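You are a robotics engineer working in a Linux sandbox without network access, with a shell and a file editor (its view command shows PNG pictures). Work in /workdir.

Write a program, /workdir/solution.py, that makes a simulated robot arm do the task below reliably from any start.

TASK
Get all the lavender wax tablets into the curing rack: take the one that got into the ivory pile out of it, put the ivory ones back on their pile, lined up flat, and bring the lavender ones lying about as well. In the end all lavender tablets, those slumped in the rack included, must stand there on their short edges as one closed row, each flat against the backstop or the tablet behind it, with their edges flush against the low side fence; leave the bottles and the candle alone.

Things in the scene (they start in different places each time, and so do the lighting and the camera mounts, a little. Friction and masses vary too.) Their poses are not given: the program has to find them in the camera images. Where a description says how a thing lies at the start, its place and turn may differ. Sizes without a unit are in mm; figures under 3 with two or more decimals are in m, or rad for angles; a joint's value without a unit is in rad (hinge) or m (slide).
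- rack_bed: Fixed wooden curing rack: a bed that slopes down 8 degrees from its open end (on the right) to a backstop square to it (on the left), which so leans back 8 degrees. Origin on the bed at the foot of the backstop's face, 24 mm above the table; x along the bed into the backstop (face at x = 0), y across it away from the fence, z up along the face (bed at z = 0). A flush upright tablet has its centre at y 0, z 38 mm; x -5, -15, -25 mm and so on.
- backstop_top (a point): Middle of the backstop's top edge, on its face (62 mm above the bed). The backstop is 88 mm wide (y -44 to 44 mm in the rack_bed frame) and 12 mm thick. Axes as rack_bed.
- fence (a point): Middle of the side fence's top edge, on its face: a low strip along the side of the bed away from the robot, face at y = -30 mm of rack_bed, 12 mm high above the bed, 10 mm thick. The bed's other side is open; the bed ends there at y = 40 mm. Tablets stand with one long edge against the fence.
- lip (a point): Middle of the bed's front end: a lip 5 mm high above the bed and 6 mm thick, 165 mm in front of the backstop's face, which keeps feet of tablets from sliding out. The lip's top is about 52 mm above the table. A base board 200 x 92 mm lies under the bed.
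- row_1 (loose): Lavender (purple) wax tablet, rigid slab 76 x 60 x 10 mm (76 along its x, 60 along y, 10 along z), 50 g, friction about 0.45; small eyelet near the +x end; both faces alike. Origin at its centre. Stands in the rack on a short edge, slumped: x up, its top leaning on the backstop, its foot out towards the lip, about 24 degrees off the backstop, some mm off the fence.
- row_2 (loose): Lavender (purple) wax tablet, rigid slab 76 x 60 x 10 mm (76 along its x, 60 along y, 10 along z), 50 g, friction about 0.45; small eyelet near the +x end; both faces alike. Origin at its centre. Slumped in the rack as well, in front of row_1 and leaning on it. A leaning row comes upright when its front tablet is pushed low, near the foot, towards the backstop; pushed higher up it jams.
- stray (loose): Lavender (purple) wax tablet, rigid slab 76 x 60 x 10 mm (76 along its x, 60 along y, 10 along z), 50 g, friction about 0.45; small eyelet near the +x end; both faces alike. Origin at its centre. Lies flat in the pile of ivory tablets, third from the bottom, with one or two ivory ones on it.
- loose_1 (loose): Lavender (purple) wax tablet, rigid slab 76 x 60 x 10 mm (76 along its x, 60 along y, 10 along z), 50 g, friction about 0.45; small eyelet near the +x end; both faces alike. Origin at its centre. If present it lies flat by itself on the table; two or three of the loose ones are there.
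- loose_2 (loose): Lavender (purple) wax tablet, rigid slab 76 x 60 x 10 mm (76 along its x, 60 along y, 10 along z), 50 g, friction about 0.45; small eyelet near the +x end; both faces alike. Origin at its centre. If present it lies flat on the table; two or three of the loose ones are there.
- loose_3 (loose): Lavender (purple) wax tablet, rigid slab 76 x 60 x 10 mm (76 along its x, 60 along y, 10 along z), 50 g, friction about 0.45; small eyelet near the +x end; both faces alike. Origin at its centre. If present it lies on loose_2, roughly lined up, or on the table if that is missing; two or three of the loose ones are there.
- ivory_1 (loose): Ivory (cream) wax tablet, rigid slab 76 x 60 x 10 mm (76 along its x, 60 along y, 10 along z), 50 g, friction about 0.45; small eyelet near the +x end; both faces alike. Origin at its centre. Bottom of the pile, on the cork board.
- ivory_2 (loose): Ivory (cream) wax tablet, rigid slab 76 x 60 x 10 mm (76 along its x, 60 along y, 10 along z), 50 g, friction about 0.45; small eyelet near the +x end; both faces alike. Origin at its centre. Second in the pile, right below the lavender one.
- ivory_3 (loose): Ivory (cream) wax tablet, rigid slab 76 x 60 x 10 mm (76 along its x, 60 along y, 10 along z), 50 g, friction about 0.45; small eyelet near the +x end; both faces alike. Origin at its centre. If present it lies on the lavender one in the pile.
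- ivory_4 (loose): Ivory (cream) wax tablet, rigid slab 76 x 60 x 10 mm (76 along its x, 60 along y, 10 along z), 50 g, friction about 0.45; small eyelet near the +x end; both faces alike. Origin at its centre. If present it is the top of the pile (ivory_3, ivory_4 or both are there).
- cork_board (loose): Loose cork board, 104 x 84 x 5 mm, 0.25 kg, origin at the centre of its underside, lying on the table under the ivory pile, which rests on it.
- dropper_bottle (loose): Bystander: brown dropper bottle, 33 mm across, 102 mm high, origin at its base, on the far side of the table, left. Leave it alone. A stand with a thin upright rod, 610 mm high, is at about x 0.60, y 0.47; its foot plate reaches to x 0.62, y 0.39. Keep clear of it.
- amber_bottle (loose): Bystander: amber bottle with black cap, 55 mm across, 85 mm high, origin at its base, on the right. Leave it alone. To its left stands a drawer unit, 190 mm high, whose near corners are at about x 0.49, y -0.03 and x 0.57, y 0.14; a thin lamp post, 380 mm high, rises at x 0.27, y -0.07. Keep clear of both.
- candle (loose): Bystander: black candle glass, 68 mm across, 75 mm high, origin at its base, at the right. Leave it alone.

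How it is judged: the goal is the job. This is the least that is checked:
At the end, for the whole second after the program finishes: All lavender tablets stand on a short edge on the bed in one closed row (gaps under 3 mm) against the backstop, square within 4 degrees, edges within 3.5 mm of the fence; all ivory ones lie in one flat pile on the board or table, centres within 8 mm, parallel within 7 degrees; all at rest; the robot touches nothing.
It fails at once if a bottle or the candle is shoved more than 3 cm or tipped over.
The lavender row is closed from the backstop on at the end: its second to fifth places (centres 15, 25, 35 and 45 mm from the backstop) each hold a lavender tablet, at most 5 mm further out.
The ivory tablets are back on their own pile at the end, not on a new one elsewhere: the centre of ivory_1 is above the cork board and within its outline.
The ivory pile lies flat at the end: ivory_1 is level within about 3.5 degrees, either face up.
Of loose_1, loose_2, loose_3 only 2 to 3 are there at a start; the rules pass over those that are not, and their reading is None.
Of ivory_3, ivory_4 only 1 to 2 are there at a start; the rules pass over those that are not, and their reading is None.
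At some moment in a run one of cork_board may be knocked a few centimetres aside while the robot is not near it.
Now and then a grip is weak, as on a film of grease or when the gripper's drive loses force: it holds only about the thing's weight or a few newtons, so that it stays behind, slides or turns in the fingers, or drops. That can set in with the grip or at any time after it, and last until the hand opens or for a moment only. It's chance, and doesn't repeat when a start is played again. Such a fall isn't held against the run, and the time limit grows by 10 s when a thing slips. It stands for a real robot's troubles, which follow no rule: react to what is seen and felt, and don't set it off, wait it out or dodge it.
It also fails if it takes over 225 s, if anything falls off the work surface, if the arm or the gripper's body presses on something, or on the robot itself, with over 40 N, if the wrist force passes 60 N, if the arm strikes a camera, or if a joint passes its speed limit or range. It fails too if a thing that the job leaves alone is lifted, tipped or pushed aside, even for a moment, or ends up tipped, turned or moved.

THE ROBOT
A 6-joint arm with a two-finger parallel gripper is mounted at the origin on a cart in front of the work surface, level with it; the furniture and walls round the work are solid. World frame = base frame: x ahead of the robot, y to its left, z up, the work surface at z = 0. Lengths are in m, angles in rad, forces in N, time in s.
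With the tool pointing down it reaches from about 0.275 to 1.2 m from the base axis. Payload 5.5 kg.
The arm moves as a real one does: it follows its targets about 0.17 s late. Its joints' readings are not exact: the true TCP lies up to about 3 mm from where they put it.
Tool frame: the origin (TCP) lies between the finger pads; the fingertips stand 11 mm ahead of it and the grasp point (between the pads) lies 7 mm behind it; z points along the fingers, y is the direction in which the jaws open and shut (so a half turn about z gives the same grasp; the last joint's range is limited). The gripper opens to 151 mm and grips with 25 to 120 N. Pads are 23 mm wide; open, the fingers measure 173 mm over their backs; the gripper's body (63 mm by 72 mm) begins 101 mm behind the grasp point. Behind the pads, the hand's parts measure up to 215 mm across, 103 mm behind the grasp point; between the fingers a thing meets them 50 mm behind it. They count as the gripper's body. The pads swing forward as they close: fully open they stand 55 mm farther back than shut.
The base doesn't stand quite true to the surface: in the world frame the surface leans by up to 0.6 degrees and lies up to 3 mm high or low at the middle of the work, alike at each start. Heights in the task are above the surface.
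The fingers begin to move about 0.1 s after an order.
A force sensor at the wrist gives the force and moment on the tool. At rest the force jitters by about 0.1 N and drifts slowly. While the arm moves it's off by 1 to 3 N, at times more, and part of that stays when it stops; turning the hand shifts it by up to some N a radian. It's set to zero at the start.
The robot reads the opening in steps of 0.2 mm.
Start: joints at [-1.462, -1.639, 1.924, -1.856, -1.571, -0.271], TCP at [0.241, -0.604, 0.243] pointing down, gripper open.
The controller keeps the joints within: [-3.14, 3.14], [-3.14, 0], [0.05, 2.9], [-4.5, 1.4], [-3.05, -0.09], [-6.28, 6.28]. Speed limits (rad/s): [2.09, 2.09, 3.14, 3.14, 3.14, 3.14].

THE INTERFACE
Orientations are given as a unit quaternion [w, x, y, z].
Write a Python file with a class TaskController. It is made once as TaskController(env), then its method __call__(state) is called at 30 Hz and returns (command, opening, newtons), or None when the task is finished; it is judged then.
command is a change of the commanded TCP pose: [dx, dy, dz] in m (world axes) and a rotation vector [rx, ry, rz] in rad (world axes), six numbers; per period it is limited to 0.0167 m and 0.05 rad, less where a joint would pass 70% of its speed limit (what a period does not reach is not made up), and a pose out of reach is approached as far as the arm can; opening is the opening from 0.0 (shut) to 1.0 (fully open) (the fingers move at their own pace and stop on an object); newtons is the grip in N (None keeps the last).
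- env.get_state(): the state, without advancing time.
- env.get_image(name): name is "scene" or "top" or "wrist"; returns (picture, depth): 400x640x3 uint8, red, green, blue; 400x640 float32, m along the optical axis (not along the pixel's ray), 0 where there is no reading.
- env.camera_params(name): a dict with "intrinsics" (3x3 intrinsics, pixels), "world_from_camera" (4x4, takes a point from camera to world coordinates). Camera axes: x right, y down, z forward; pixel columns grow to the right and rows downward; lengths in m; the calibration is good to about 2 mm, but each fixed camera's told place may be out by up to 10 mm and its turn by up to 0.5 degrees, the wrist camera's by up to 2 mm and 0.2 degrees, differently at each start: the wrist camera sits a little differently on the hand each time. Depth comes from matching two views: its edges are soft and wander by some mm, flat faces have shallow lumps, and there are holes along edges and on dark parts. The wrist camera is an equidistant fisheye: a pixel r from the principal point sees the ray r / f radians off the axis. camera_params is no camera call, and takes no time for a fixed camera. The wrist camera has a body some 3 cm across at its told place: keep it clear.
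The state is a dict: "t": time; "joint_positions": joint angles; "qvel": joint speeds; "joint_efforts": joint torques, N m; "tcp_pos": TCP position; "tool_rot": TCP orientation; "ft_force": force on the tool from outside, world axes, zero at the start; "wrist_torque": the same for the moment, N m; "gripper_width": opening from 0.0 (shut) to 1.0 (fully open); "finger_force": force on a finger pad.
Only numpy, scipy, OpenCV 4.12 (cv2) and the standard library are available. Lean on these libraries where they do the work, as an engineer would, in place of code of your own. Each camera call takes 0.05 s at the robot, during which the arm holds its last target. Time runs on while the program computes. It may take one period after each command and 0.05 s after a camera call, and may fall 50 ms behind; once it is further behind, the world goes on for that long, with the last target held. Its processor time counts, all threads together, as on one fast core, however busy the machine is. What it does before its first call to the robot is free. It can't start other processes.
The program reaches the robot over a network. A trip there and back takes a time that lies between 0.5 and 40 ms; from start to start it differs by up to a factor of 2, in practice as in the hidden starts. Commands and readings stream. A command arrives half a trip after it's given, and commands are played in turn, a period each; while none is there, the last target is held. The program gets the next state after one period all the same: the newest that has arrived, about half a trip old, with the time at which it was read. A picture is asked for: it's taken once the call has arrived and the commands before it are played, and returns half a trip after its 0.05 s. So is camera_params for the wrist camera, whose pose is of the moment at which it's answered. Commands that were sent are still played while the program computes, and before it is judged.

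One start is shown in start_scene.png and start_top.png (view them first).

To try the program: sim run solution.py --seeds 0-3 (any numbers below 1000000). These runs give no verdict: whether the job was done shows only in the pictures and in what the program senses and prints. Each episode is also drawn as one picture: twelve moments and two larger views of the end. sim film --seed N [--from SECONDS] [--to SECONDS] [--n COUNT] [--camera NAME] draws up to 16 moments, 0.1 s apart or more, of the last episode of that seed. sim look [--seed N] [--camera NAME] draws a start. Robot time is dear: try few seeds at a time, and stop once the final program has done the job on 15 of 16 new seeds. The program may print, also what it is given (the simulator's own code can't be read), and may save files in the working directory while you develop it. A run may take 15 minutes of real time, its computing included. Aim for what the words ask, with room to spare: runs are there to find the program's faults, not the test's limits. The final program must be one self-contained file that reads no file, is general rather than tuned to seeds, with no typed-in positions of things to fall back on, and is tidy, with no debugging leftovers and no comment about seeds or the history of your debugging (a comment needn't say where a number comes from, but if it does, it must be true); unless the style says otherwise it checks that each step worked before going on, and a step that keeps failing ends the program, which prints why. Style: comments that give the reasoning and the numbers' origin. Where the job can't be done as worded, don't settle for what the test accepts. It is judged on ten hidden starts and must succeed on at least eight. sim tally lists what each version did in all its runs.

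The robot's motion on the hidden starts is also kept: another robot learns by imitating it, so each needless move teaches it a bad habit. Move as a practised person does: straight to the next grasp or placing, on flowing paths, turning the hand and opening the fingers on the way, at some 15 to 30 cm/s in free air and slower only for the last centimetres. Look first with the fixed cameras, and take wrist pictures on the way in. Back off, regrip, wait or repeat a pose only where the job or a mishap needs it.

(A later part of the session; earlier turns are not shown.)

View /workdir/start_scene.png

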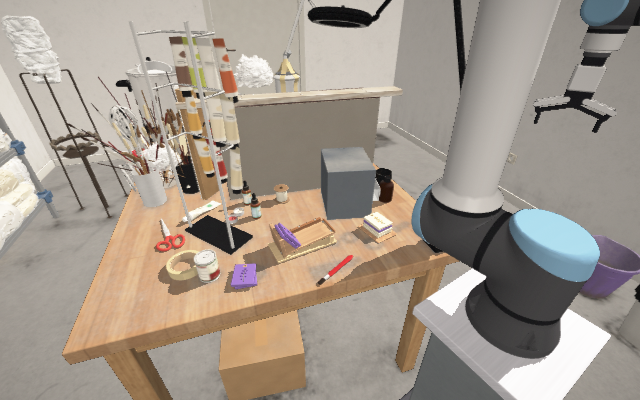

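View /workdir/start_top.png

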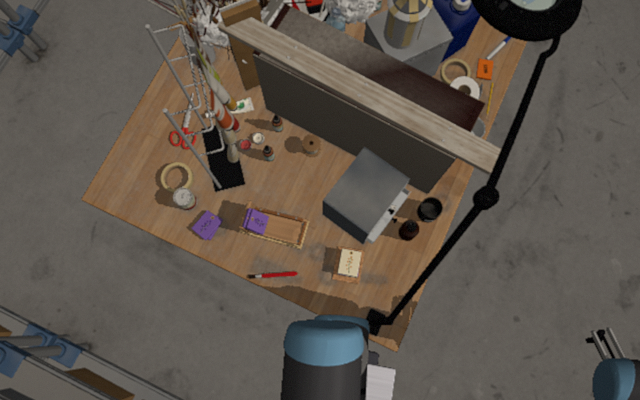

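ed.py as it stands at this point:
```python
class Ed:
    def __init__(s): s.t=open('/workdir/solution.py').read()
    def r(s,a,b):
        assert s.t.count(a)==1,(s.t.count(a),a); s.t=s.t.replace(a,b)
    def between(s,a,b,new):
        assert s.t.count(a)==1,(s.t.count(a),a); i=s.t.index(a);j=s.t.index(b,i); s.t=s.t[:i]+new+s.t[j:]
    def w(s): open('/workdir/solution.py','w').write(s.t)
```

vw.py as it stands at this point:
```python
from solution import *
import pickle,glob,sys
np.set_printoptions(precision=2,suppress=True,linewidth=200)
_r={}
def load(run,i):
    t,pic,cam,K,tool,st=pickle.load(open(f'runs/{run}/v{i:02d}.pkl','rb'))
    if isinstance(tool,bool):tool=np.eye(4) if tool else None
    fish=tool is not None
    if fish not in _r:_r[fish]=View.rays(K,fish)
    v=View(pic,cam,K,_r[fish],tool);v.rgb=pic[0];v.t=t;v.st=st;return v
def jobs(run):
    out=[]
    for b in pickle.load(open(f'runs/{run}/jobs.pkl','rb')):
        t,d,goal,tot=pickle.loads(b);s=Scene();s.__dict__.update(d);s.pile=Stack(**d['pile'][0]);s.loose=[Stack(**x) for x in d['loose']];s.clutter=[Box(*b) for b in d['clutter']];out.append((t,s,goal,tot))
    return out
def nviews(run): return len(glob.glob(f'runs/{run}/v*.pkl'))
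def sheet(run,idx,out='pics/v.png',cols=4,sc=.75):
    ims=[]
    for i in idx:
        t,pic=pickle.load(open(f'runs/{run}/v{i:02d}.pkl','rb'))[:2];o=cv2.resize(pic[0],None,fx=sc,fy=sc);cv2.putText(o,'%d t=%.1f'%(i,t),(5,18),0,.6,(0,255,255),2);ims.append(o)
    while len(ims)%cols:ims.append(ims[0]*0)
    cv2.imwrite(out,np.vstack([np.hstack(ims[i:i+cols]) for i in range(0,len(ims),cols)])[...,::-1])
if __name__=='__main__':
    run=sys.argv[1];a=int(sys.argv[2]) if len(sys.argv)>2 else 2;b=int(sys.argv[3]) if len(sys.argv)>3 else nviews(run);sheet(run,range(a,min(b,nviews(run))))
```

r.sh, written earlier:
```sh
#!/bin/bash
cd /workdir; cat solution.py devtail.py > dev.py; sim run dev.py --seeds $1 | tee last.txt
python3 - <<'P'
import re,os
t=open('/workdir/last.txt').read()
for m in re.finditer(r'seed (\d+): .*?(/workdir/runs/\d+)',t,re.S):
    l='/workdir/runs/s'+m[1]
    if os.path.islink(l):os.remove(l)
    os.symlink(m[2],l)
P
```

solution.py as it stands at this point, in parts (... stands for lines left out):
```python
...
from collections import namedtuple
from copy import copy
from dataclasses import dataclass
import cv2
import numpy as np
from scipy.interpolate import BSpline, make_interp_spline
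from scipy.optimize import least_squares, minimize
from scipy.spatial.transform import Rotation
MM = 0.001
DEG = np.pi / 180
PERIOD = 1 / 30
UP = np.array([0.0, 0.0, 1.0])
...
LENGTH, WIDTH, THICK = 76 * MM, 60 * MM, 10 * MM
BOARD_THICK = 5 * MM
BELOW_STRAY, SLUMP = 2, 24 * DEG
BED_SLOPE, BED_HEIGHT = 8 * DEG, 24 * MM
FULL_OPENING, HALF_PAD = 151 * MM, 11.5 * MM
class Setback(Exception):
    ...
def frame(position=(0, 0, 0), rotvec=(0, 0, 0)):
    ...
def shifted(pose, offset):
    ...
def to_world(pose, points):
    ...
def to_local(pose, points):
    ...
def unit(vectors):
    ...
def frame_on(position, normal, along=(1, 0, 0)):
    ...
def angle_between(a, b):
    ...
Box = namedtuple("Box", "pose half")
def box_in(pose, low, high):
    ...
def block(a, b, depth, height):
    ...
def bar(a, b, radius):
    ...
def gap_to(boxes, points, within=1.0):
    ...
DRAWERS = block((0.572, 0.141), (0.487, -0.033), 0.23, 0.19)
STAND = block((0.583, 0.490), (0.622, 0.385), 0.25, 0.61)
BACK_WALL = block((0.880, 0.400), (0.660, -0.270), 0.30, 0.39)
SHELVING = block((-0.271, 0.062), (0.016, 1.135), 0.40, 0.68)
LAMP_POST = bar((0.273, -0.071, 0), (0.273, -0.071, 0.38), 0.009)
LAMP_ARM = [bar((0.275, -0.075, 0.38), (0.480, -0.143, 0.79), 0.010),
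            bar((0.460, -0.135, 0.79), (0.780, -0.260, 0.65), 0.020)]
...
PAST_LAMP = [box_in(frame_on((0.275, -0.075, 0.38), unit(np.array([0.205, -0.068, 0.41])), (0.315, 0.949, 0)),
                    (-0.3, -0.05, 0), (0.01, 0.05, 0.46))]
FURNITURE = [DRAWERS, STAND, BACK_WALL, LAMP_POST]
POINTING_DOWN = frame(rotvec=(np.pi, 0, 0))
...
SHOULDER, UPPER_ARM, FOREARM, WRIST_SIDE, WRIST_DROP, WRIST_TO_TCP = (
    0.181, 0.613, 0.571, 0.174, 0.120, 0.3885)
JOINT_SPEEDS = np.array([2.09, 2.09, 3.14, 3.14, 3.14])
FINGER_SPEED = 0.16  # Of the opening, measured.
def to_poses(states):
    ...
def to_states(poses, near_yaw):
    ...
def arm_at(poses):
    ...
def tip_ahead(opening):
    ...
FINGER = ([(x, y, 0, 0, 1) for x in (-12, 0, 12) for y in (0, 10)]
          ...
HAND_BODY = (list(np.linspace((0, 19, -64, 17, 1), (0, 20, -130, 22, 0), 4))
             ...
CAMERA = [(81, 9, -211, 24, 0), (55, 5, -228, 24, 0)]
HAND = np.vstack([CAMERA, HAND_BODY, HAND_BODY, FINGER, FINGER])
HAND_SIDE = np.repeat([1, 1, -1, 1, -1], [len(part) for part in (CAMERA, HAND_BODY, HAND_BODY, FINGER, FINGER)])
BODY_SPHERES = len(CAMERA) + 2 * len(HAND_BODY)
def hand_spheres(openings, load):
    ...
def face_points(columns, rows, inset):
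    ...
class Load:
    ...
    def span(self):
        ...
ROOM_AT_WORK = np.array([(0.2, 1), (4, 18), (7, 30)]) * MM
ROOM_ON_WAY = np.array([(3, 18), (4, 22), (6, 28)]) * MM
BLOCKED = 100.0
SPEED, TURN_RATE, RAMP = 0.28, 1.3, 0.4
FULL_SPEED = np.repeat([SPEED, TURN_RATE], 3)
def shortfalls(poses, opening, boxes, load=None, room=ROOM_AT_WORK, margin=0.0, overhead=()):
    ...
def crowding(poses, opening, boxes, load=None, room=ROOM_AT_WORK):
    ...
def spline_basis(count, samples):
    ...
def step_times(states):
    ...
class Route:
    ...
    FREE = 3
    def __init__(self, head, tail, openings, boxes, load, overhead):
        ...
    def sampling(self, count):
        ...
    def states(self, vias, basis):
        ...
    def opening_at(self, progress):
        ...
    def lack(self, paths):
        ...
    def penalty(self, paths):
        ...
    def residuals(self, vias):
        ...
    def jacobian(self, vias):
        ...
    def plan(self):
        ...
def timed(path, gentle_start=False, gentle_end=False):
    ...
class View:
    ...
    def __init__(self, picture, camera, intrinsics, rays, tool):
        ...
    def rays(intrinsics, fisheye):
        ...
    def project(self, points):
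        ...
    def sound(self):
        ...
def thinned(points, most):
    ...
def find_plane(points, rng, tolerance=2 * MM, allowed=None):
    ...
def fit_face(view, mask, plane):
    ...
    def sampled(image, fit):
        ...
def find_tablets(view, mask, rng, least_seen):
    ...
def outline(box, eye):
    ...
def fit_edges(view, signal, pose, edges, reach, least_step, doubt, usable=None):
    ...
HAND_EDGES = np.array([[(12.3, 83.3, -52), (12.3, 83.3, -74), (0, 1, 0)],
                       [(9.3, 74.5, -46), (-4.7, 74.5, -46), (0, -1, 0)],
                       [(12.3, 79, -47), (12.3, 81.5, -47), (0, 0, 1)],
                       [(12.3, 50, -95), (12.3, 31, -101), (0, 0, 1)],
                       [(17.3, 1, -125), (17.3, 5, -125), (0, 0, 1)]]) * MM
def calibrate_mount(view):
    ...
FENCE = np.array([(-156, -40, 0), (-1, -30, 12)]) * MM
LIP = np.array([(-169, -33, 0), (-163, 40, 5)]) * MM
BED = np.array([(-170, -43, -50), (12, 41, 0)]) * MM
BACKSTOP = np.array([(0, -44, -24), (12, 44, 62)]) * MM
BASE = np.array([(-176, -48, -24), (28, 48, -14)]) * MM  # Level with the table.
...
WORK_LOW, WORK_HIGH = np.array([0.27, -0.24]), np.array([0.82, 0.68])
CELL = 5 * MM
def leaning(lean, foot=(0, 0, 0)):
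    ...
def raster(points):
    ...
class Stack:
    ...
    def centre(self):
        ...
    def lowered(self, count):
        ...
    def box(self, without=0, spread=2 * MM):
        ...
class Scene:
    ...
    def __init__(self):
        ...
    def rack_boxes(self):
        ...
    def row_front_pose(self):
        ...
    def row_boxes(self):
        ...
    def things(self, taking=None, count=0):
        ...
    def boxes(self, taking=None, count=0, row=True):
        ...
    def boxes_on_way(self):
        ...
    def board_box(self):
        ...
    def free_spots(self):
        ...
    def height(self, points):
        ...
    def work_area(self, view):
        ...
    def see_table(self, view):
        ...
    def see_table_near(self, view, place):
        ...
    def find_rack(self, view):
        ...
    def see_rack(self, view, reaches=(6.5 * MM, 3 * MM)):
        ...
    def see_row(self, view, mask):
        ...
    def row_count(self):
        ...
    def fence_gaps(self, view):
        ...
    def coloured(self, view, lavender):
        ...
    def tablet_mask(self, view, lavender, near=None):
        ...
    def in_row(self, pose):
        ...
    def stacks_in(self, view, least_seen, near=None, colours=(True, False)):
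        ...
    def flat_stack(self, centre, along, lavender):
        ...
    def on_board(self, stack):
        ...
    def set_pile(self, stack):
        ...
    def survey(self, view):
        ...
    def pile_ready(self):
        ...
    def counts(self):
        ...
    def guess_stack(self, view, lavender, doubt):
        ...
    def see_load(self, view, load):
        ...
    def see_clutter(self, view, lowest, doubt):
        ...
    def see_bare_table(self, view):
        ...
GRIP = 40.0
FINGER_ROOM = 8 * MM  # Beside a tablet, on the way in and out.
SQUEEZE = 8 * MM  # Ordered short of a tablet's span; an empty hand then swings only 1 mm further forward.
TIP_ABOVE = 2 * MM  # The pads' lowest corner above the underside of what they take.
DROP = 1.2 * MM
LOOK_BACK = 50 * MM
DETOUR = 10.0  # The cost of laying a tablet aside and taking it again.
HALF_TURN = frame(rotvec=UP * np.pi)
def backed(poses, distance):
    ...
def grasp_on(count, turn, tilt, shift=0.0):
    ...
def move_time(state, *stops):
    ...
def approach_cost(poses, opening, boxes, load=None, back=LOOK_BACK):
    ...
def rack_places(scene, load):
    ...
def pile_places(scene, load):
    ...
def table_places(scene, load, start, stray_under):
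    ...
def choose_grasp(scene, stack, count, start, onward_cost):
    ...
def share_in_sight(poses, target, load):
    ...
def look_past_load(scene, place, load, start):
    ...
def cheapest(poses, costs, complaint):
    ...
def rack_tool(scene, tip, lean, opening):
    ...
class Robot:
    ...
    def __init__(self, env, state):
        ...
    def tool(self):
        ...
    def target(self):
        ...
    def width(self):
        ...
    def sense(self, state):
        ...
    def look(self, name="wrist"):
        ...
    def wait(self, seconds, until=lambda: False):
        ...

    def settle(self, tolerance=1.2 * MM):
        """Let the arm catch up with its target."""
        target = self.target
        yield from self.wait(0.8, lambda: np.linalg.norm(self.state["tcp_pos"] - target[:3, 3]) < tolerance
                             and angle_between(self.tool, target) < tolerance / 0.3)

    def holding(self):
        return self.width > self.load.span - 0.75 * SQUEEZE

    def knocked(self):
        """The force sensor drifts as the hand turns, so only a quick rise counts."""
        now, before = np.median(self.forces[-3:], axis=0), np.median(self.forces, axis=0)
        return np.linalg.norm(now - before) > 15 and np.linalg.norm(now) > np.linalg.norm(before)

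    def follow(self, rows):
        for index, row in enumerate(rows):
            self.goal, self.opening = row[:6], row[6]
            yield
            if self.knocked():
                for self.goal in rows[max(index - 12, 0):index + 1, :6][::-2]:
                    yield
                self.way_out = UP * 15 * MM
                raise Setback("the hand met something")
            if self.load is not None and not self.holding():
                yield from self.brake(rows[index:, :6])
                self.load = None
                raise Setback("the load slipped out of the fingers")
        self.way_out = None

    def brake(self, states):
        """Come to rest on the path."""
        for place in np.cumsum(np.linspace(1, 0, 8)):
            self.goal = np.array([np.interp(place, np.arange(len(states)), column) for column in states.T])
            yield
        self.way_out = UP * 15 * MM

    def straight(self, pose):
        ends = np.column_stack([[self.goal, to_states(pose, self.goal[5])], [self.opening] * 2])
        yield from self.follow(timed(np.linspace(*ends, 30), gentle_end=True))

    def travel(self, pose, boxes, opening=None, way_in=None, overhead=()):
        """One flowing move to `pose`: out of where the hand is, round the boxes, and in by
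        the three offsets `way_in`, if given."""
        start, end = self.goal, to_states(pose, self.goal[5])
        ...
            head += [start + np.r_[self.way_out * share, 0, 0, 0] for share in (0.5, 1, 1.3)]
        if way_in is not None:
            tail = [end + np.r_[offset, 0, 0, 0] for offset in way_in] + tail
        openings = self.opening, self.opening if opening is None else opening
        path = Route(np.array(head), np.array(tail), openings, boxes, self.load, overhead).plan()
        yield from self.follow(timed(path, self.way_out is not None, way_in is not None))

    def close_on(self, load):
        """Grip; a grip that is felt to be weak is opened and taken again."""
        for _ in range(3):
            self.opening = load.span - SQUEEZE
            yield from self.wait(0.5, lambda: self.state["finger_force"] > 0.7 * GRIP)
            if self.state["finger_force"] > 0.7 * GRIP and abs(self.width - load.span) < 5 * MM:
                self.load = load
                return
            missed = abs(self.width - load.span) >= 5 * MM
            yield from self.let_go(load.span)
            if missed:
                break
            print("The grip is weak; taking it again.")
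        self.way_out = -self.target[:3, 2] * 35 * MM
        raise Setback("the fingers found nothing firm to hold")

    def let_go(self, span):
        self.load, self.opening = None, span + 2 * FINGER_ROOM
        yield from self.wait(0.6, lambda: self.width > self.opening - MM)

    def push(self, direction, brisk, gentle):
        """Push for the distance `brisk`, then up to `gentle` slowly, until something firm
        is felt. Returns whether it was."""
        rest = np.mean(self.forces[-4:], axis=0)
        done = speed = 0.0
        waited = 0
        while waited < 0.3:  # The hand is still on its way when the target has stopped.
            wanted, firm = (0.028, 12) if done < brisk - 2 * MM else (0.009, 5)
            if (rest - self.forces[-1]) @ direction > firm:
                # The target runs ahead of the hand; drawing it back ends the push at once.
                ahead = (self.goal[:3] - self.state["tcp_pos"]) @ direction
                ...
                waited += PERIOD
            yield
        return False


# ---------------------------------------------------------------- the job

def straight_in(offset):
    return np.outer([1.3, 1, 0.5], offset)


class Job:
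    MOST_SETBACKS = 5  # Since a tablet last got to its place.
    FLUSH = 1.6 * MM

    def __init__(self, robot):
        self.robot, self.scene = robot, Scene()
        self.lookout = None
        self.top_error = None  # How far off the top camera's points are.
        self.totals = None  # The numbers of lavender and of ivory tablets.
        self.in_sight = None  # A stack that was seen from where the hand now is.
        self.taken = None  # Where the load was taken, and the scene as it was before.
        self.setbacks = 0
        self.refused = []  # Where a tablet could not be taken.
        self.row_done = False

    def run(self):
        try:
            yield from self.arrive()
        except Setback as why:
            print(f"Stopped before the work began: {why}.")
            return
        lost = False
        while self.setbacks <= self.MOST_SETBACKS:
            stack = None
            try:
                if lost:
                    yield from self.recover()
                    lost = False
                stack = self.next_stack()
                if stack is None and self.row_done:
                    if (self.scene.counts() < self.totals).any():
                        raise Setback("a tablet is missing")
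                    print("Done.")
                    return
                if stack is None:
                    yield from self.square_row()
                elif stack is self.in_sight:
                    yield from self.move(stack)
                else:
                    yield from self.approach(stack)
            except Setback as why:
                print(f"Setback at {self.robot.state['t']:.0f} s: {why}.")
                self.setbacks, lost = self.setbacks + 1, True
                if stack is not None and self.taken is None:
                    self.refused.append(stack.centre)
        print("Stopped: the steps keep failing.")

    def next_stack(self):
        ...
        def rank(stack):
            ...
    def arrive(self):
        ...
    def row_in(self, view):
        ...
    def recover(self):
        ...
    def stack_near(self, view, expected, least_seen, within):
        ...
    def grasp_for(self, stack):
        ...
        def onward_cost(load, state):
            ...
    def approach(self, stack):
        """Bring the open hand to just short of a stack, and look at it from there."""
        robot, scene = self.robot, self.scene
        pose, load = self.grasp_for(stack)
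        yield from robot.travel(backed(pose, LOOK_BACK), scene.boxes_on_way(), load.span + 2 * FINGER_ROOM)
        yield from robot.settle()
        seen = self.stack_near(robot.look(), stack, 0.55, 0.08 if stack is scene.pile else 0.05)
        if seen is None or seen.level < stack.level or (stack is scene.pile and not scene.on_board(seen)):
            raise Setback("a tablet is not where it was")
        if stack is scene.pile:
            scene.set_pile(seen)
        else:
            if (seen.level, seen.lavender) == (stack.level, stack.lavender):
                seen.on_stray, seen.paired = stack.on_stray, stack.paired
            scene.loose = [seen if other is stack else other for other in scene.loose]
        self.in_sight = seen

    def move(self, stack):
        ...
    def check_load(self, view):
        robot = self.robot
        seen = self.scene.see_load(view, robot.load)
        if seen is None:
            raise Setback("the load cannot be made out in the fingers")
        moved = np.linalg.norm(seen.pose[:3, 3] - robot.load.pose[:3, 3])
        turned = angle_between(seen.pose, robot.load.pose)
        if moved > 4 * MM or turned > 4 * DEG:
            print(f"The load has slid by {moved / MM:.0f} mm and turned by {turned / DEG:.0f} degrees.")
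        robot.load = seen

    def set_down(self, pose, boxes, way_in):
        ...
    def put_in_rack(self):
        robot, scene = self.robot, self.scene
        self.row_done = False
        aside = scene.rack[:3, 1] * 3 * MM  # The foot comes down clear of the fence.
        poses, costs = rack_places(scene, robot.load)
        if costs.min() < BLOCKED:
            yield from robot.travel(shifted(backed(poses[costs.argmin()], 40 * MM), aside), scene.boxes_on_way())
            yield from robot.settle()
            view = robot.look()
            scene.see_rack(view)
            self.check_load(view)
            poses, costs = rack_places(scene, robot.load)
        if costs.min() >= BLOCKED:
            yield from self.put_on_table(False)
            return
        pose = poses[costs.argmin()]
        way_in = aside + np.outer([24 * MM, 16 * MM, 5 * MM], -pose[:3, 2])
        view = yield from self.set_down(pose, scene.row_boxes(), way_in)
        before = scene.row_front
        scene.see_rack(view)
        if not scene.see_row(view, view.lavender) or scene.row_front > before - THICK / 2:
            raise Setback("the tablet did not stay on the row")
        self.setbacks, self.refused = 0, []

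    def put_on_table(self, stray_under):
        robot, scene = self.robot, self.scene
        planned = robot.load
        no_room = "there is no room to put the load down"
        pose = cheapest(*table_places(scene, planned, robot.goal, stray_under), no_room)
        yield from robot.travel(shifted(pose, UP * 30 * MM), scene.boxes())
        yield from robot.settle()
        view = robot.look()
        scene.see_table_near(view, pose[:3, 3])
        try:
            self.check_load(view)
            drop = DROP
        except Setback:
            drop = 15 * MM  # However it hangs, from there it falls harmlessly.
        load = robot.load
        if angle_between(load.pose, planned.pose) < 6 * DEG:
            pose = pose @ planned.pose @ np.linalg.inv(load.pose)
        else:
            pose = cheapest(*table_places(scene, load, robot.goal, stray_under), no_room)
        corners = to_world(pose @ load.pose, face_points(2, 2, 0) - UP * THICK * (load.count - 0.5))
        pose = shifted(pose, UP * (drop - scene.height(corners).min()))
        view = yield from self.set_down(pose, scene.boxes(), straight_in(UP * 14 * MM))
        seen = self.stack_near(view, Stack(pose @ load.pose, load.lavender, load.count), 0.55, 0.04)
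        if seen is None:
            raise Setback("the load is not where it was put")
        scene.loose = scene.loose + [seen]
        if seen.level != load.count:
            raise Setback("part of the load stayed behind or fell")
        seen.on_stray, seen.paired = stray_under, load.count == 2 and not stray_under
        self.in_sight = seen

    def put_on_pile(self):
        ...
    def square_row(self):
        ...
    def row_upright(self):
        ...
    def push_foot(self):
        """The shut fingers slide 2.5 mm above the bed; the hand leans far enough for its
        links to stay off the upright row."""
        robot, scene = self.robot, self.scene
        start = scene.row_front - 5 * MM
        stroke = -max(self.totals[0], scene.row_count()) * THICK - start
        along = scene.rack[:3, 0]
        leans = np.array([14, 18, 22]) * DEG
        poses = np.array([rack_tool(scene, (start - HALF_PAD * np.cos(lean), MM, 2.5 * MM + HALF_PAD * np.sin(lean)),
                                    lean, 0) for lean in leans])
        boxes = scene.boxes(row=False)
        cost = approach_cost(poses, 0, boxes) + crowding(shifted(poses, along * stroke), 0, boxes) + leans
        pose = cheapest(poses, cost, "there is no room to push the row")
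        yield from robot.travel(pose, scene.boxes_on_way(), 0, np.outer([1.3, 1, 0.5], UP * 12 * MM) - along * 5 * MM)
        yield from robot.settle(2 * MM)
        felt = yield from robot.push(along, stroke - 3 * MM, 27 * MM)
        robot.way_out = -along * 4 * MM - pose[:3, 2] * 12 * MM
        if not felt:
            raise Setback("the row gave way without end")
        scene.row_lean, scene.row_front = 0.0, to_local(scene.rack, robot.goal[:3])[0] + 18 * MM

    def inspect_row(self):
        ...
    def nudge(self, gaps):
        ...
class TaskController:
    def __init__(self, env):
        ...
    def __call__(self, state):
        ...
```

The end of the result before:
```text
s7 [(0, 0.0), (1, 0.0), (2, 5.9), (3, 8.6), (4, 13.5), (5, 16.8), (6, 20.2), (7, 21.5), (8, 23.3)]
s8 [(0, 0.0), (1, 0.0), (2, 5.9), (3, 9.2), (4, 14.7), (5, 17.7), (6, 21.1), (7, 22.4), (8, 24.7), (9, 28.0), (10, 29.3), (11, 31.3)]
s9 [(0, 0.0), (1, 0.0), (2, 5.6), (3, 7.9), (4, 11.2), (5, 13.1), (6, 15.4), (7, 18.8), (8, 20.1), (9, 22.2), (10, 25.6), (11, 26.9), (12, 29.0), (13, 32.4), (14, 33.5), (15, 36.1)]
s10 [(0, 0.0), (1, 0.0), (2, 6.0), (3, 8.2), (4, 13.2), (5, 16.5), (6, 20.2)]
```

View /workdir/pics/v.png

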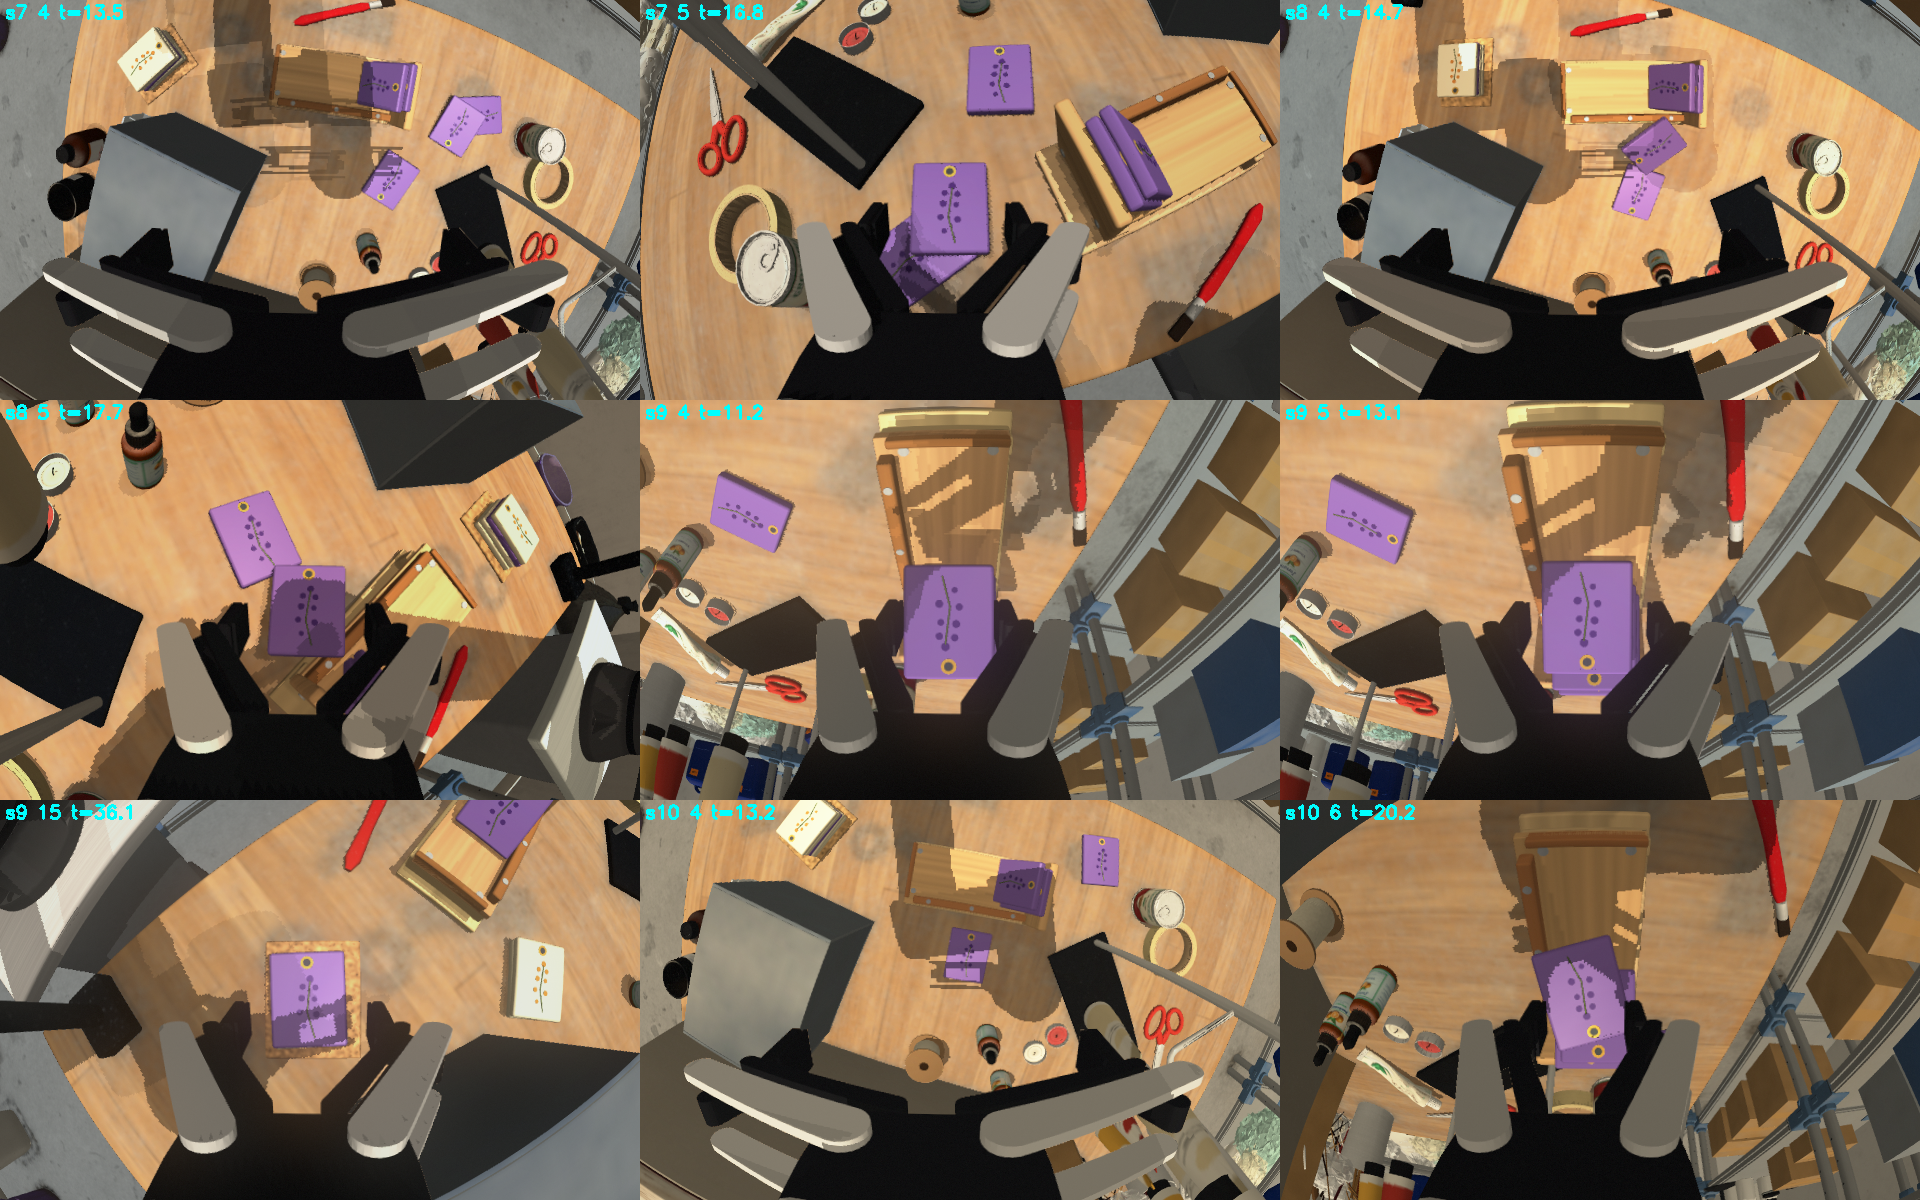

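```bash
cd /workdir && cat > x9.py <<'E'
from ed import Ed
e=Ed()
e.between("    def close_on(self, load):","    def let_go(",'''    def close_on(self, load):
        """Grip; a grip that is felt to be weak is opened and taken again."""
        grasp = self.goal
        for _ in range(3):
            self.opening = load.span + 2 * MM
            yield from self.wait(0.1)
            # The pads swing some 0.5 mm further forward as they squeeze, which would press
            # the tablet down with 20 to 30 N; so they close slowly while the hand gives way.
            for share in np.linspace(0.2, 1, 5):
                self.opening = load.span + 2 * MM - share * (SQUEEZE + 2 * MM)
                self.goal = grasp - np.r_[share * 0.6 * MM * self.target[:3, 2], 0, 0, 0]
                yield
            yield from self.wait(0.4, lambda: self.state["finger_force"] > 0.7 * GRIP)
            missed = abs(self.width - load.span) >= 5 * MM
            if self.state["finger_force"] > 0.7 * GRIP and not missed:
                self.load, self.forces = load, self.forces[-1:]
                return
            self.goal = grasp
            yield from self.let_go(load.span)
            if missed:
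                break
            print("The grip is weak; taking it again.")
        self.way_out = -self.target[:3, 2] * 35 * MM
        raise Setback("the fingers found nothing firm to hold")

''')
e.r('''    def holding(self):
        return self.width > self.load.span - 0.75 * SQUEEZE
''','''    def load_lost(self):
        return self.load is not None and self.width < self.load.span - 0.75 * SQUEEZE

    def check_hold(self):
        if self.load_lost():
            self.load, self.way_out = None, -self.target[:3, 2] * 15 * MM
            raise Setback("the load slipped out of the fingers")
''')
e.r('''            if self.load is not None and not self.holding():
                yield from self.brake(rows[index:, :6])
                self.load = None
                raise Setback("the load slipped out of the fingers")
''','''            if self.load_lost():
                yield from self.brake(rows[index:, :6])
                self.check_hold()
''')
e.r('''            yield
        self.way_out = UP * 15 * MM

    def straight''','''            yield

    def straight''')
e.r('''        seen = self.scene.see_load(view, robot.load)
        if seen is None:
''','''        robot.check_hold()
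        seen = self.scene.see_load(view, robot.load)
        if seen is None or np.linalg.norm(seen.pose[:2, 3] - robot.load.pose[:2, 3]) > 0.035:
''')
e.r('''        try:
            self.check_load(view)
            drop = DROP
''','''        robot.check_hold()
        try:
            self.check_load(view)
            drop = DROP
''')
e.r('''                if stack is None:
                    yield from self.square_row()
                elif stack is self.in_sight:
                    yield from self.move(stack)
                else:
''','''                if stack is None:
                    yield from self.square_row()
                elif stack is self.in_sight:
                    yield from self.move(stack)
                elif self.scene.row_lean > self.STEEPEST:
                    yield from self.push_foot()
                else:
''')
e.r('''    FLUSH = 1.6 * MM
''','''    FLUSH = 1.6 * MM  # Off the fence; about half of what the task allows.
    STEEPEST = 38.5 * DEG  # A row that leans more is pushed up before it is added to.
''')
e.r('''        self.setbacks = 0
        self.refused''','''        self.setbacks = 0
        self.undisturbed = True
        self.refused''')
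e.r("self.setbacks, lost = self.setbacks + 1, True\n","self.setbacks, self.undisturbed, lost = self.setbacks + 1, False, True\n")
e.r('''        self.in_sight = seen

    def move(''','''        if self.undisturbed:  # A stack that only the top camera saw may turn out to be of two.
            self.totals = np.maximum(self.totals, scene.counts())
        self.in_sight = seen

    def move(''')
e.r('''        stroke = -max(self.totals[0], scene.row_count()) * THICK - start
''','''        count = scene.row_count() + max(self.totals[0] - scene.counts()[0], 0)
        stroke = -count * THICK - start
''')
e.r('''        scene.row_lean, scene.row_front = 0.0, to_local(scene.rack, robot.goal[:3])[0] + 18 * MM
''','''        scene.row_lean, scene.row_front = 0.0, start + (robot.goal[:3] - pose[:3, 3]) @ along
''')
e.w()
E
python3 x9.py; cat > off.py <<'E'
from vw import *
for run in sys.argv[1:]:
    t,s,goal,tot=jobs(run)[-1]
    for lav,cnt,su in((True,1,False),(False,2,True),(False,2,False)):
        ld=Load(np.linalg.inv(grasp_on(cnt,0,.2)),cnt,lav);P,c=table_places(s,ld,goal,su);print(run,c.min(),P[c.argmin()][:3,3]*1e3)
    ld=Load(np.linalg.inv(grasp_on(2,0,.2)),2,False);P,c=pile_places(s,ld);print(c,look_past_load(s,P[c.argmin()],ld,goal)[:3,3])
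E
python3 off.py s7 s8 s9; python3 vw.py s9 1 3; ./r.sh 7-10 1
```

View /workdir/pics/v.png

```text
s7 2.5182335832701517 [630.74 193.72   5.2 ]
s7 4.444037275838722 [568.67 224.28   4.99]
s7 1.4817957850249668 [644.22 208.72   5.17]
seed 7: ran (65.98 s, 0.72 s of it while the program computed)
  peaks (forces smoothed over 0.04 s; joint_speed as a share of its limit): {'wrist_N': 16.02, 'joint_speed': 0.51}
  printed:
    /workdir/runs/139743
    DROP 11.1 [493. 424.  99.]
    Setback at 12 s: the load slipped out of the fingers.
    DROP 25.6 [466. 268.  71.]
    Traceback (most recent call last):
      File "/workdir/dev.py", line 1757, in __call__
        try: r=_TC.__call__(self,state)
               ~~~~~~~~~~~~^^^^^^^^^^^^
      File "/workdir/dev.py", line 1707, in __call__
        next(self.steps)
        ~~~~^^^^^^^^^^^^
      File "/workdir/dev.py", line 1337, in run
        yield from self.move(stack)
      File "/workdir/dev.py", line 1505, in move
        yield from self.put_on_pile()
      File "/workdir/dev.py", line 1597, in put_on_pile
        yield from robot.travel(look_past_load(scene, place, robot.load, robot.goal), scene.boxes_on_way())
                                ~~~~~~~~~~~~~~^^^^^^^^^^^^^^^^^^^^^^^^^^^^^^^^^^^^^^
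      File "/workdir/dev.py", line 1115, in look_past_load
        cost = (crowding(poses, load.span, boxes, load, ROOM_ON_WAY) + move_time(start, poses, place)
                                                                       ~~~~~~~~~^^^^^^^^^^^^^^^^^^^^^
      File "/workdir/dev.py", line 999, in move_time
        before, state = state, to_states(poses, state[..., 5])
                               ~~~~~~~~~^^^^^^^^^^^^^^^^^^^^^^
      File "/workdir/dev.py", line 171, in to_states
        return np.concatenate([poses[..., :3, 3], tilt[..., :2], yaw[..., None]], axis=-1)
               ~~~~~~~~~~~~~~^^^^^^^^^^^^^^^^^^^^^^^^^^^^^^^^^^^^^^^^^^^^^^^^^^^^^^^^^^^^^
    ValueError: all the input arrays must have same number of dimensions, but the array at index 0 has 1 dimension(s) and the array at index 2 has 2 dimension(s)
seed 8: ran (7.19 s)
  peaks (forces smoothed over 0.04 s; joint_speed as a share of its limit): {'wrist_N': 1.25, 'joint_speed': 0.37}
  printed:
    /workdir/runs/137292
    Stopped before the work began: the ivory pile is not in the picture.
seed 9: ran (56.53 s, 0.31 s of it while the program computed)
  peaks (forces smoothed over 0.04 s; joint_speed as a share of its limit): {'wrist_N': 37.29, 'joint_speed': 0.43}
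  printed:
    /workdir/runs/130648
    DROP 11.8 [453. 315.  80.]
    Traceback (most recent call last):
      File "/workdir/dev.py", line 1757, in __call__
        try: r=_TC.__call__(self,state)
               ~~~~~~~~~~~~^^^^^^^^^^^^
      File "/workdir/dev.py", line 1707, in __call__
        next(self.steps)
        ~~~~^^^^^^^^^^^^
      File "/workdir/dev.py", line 1337, in run
        yield from self.move(stack)
      File "/workdir/dev.py", line 1505, in move
        yield from self.put_on_pile()
      File "/workdir/dev.py", line 1597, in put_on_pile
        yield from robot.travel(look_past_load(scene, place, robot.load, robot.goal), scene.boxes_on_way())
                                ~~~~~~~~~~~~~~^^^^^^^^^^^^^^^^^^^^^^^^^^^^^^^^^^^^^^
      File "/workdir/dev.py", line 1115, in look_past_load
        cost = (crowding(poses, load.span, boxes, load, ROOM_ON_WAY) + move_time(start, poses, place)
                                                                       ~~~~~~~~~^^^^^^^^^^^^^^^^^^^^^
      File "/workdir/dev.py", line 999, in move_time
        before, state = state, to_states(poses, state[..., 5])
                               ~~~~~~~~~^^^^^^^^^^^^^^^^^^^^^^
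      File "/workdir/dev.py", line 171, in to_states
        return np.concatenate([poses[..., :3, 3], tilt[..., :2], yaw[..., None]], axis=-1)
               ~~~~~~~~~~~~~~^^^^^^^^^^^^^^^^^^^^^^^^^^^^^^^^^^^^^^^^^^^^^^^^^^^^^^^^^^^^^
    ValueError: all the input arrays must have same number of dimensions, but the array at index 0 has 1 dimension(s) and the array at index 2 has 2 dimension(s)
seed 10: ran (56.03 s, 0.49 s of it while the program computed)
  peaks (forces smoothed over 0.04 s; joint_speed as a share of its limit): {'wrist_N': 15.37, 'joint_speed': 0.4}
  printed:
    /workdir/runs/137957
    DROP 10.7 [629. 261.  69.]
    Setback at 11 s: the load slipped out of the fingers.
    DROP 19.8 [542. 294. 103.]
    Setback at 20 s: the load slipped out of the fingers.
    Setback at 44 s: part of the load stayed behind or fell.
    Traceback (most recent call last):
      File "/workdir/dev.py", line 1757, in __call__
        try: r=_TC.__call__(self,state)
               ~~~~~~~~~~~~^^^^^^^^^^^^
      File "/workdir/dev.py", line 1707, in __call__
        next(self.steps)
        ~~~~^^^^^^^^^^^^
      File "/workdir/dev.py", line 1337, in run
        yield from self.move(stack)
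      File "/workdir/dev.py", line 1505, in move
        yield from self.put_on_pile()
      File "/workdir/dev.py", line 1597, in put_on_pile
        yield from robot.travel(look_past_load(scene, place, robot.load, robot.goal), scene.boxes_on_way())
                                ~~~~~~~~~~~~~~^^^^^^^^^^^^^^^^^^^^^^^^^^^^^^^^^^^^^^
      File "/workdir/dev.py", line 1115, in look_past_load
        cost = (crowding(poses, load.span, boxes, load, ROOM_ON_WAY) + move_time(start, poses, place)
                                                                       ~~~~~~~~~^^^^^^^^^^^^^^^^^^^^^
      File "/workdir/dev.py", line 999, in move_time
        before, state = state, to_states(poses, state[..., 5])
                               ~~~~~~~~~^^^^^^^^^^^^^^^^^^^^^^
      File "/workdir/dev.py", line 171, in to_states
        return np.concatenate([poses[..., :3, 3], tilt[..., :2], yaw[..., None]], axis=-1)
               ~~~~~~~~~~~~~~^^^^^^^^^^^^^^^^^^^^^^^^^^^^^^^^^^^^^^^^^^^^^^^^^^^^^^^^^^^^^
    ValueError: all the input arrays must have same number of dimensions, but the array at index 0 has 1 dimension(s) and the array at index 2 has 2 dimension(s)
seed 7 drawn, picture: /workdir/pics/film_65_7.png
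seed 8 drawn, picture: /workdir/pics/film_65_8.png
seed 9 drawn, picture: /workdir/pics/film_65_9.png
seed 10 drawn, picture: /workdir/pics/film_65_10.png
4 run
Traceback (most recent call last):
  File "/workdir/off.py", line 6, in <module>
    ld=Load(np.linalg.inv(grasp_on(2,0,.2)),2,False);P,c=pile_places(s,ld);print(c,look_past_load(s,P[c.argmin()],ld,goal)[:3,3])
                                                                                   ~~~~~~~~~~~~~~^^^^^^^^^^^^^^^^^^^^^^^^^
  File "/workdir/solution.py", line 1115, in look_past_load
    cost = (crowding(poses, load.span, boxes, load, ROOM_ON_WAY) + move_time(start, poses, place)
                                                                   ~~~~~~~~~^^^^^^^^^^^^^^^^^^^^^
  File "/workdir/solution.py", line 999, in move_time
    before, state = state, to_states(poses, state[..., 5])
                           ~~~~~~~~~^^^^^^^^^^^^^^^^^^^^^^
  File "/workdir/solution.py", line 171, in to_states
    return np.concatenate([poses[..., :3, 3], tilt[..., :2], yaw[..., None]], axis=-1)
           ~~~~~~~~~~~~~~^^^^^^^^^^^^^^^^^^^^^^^^^^^^^^^^^^^^^^^^^^^^^^^^^^^^^^^^^^^^^
ValueError: all the input arrays must have same number of dimensions, but the array at index 0 has 1 dimension(s) and the array at index 2 has 2 dimension(s)
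```

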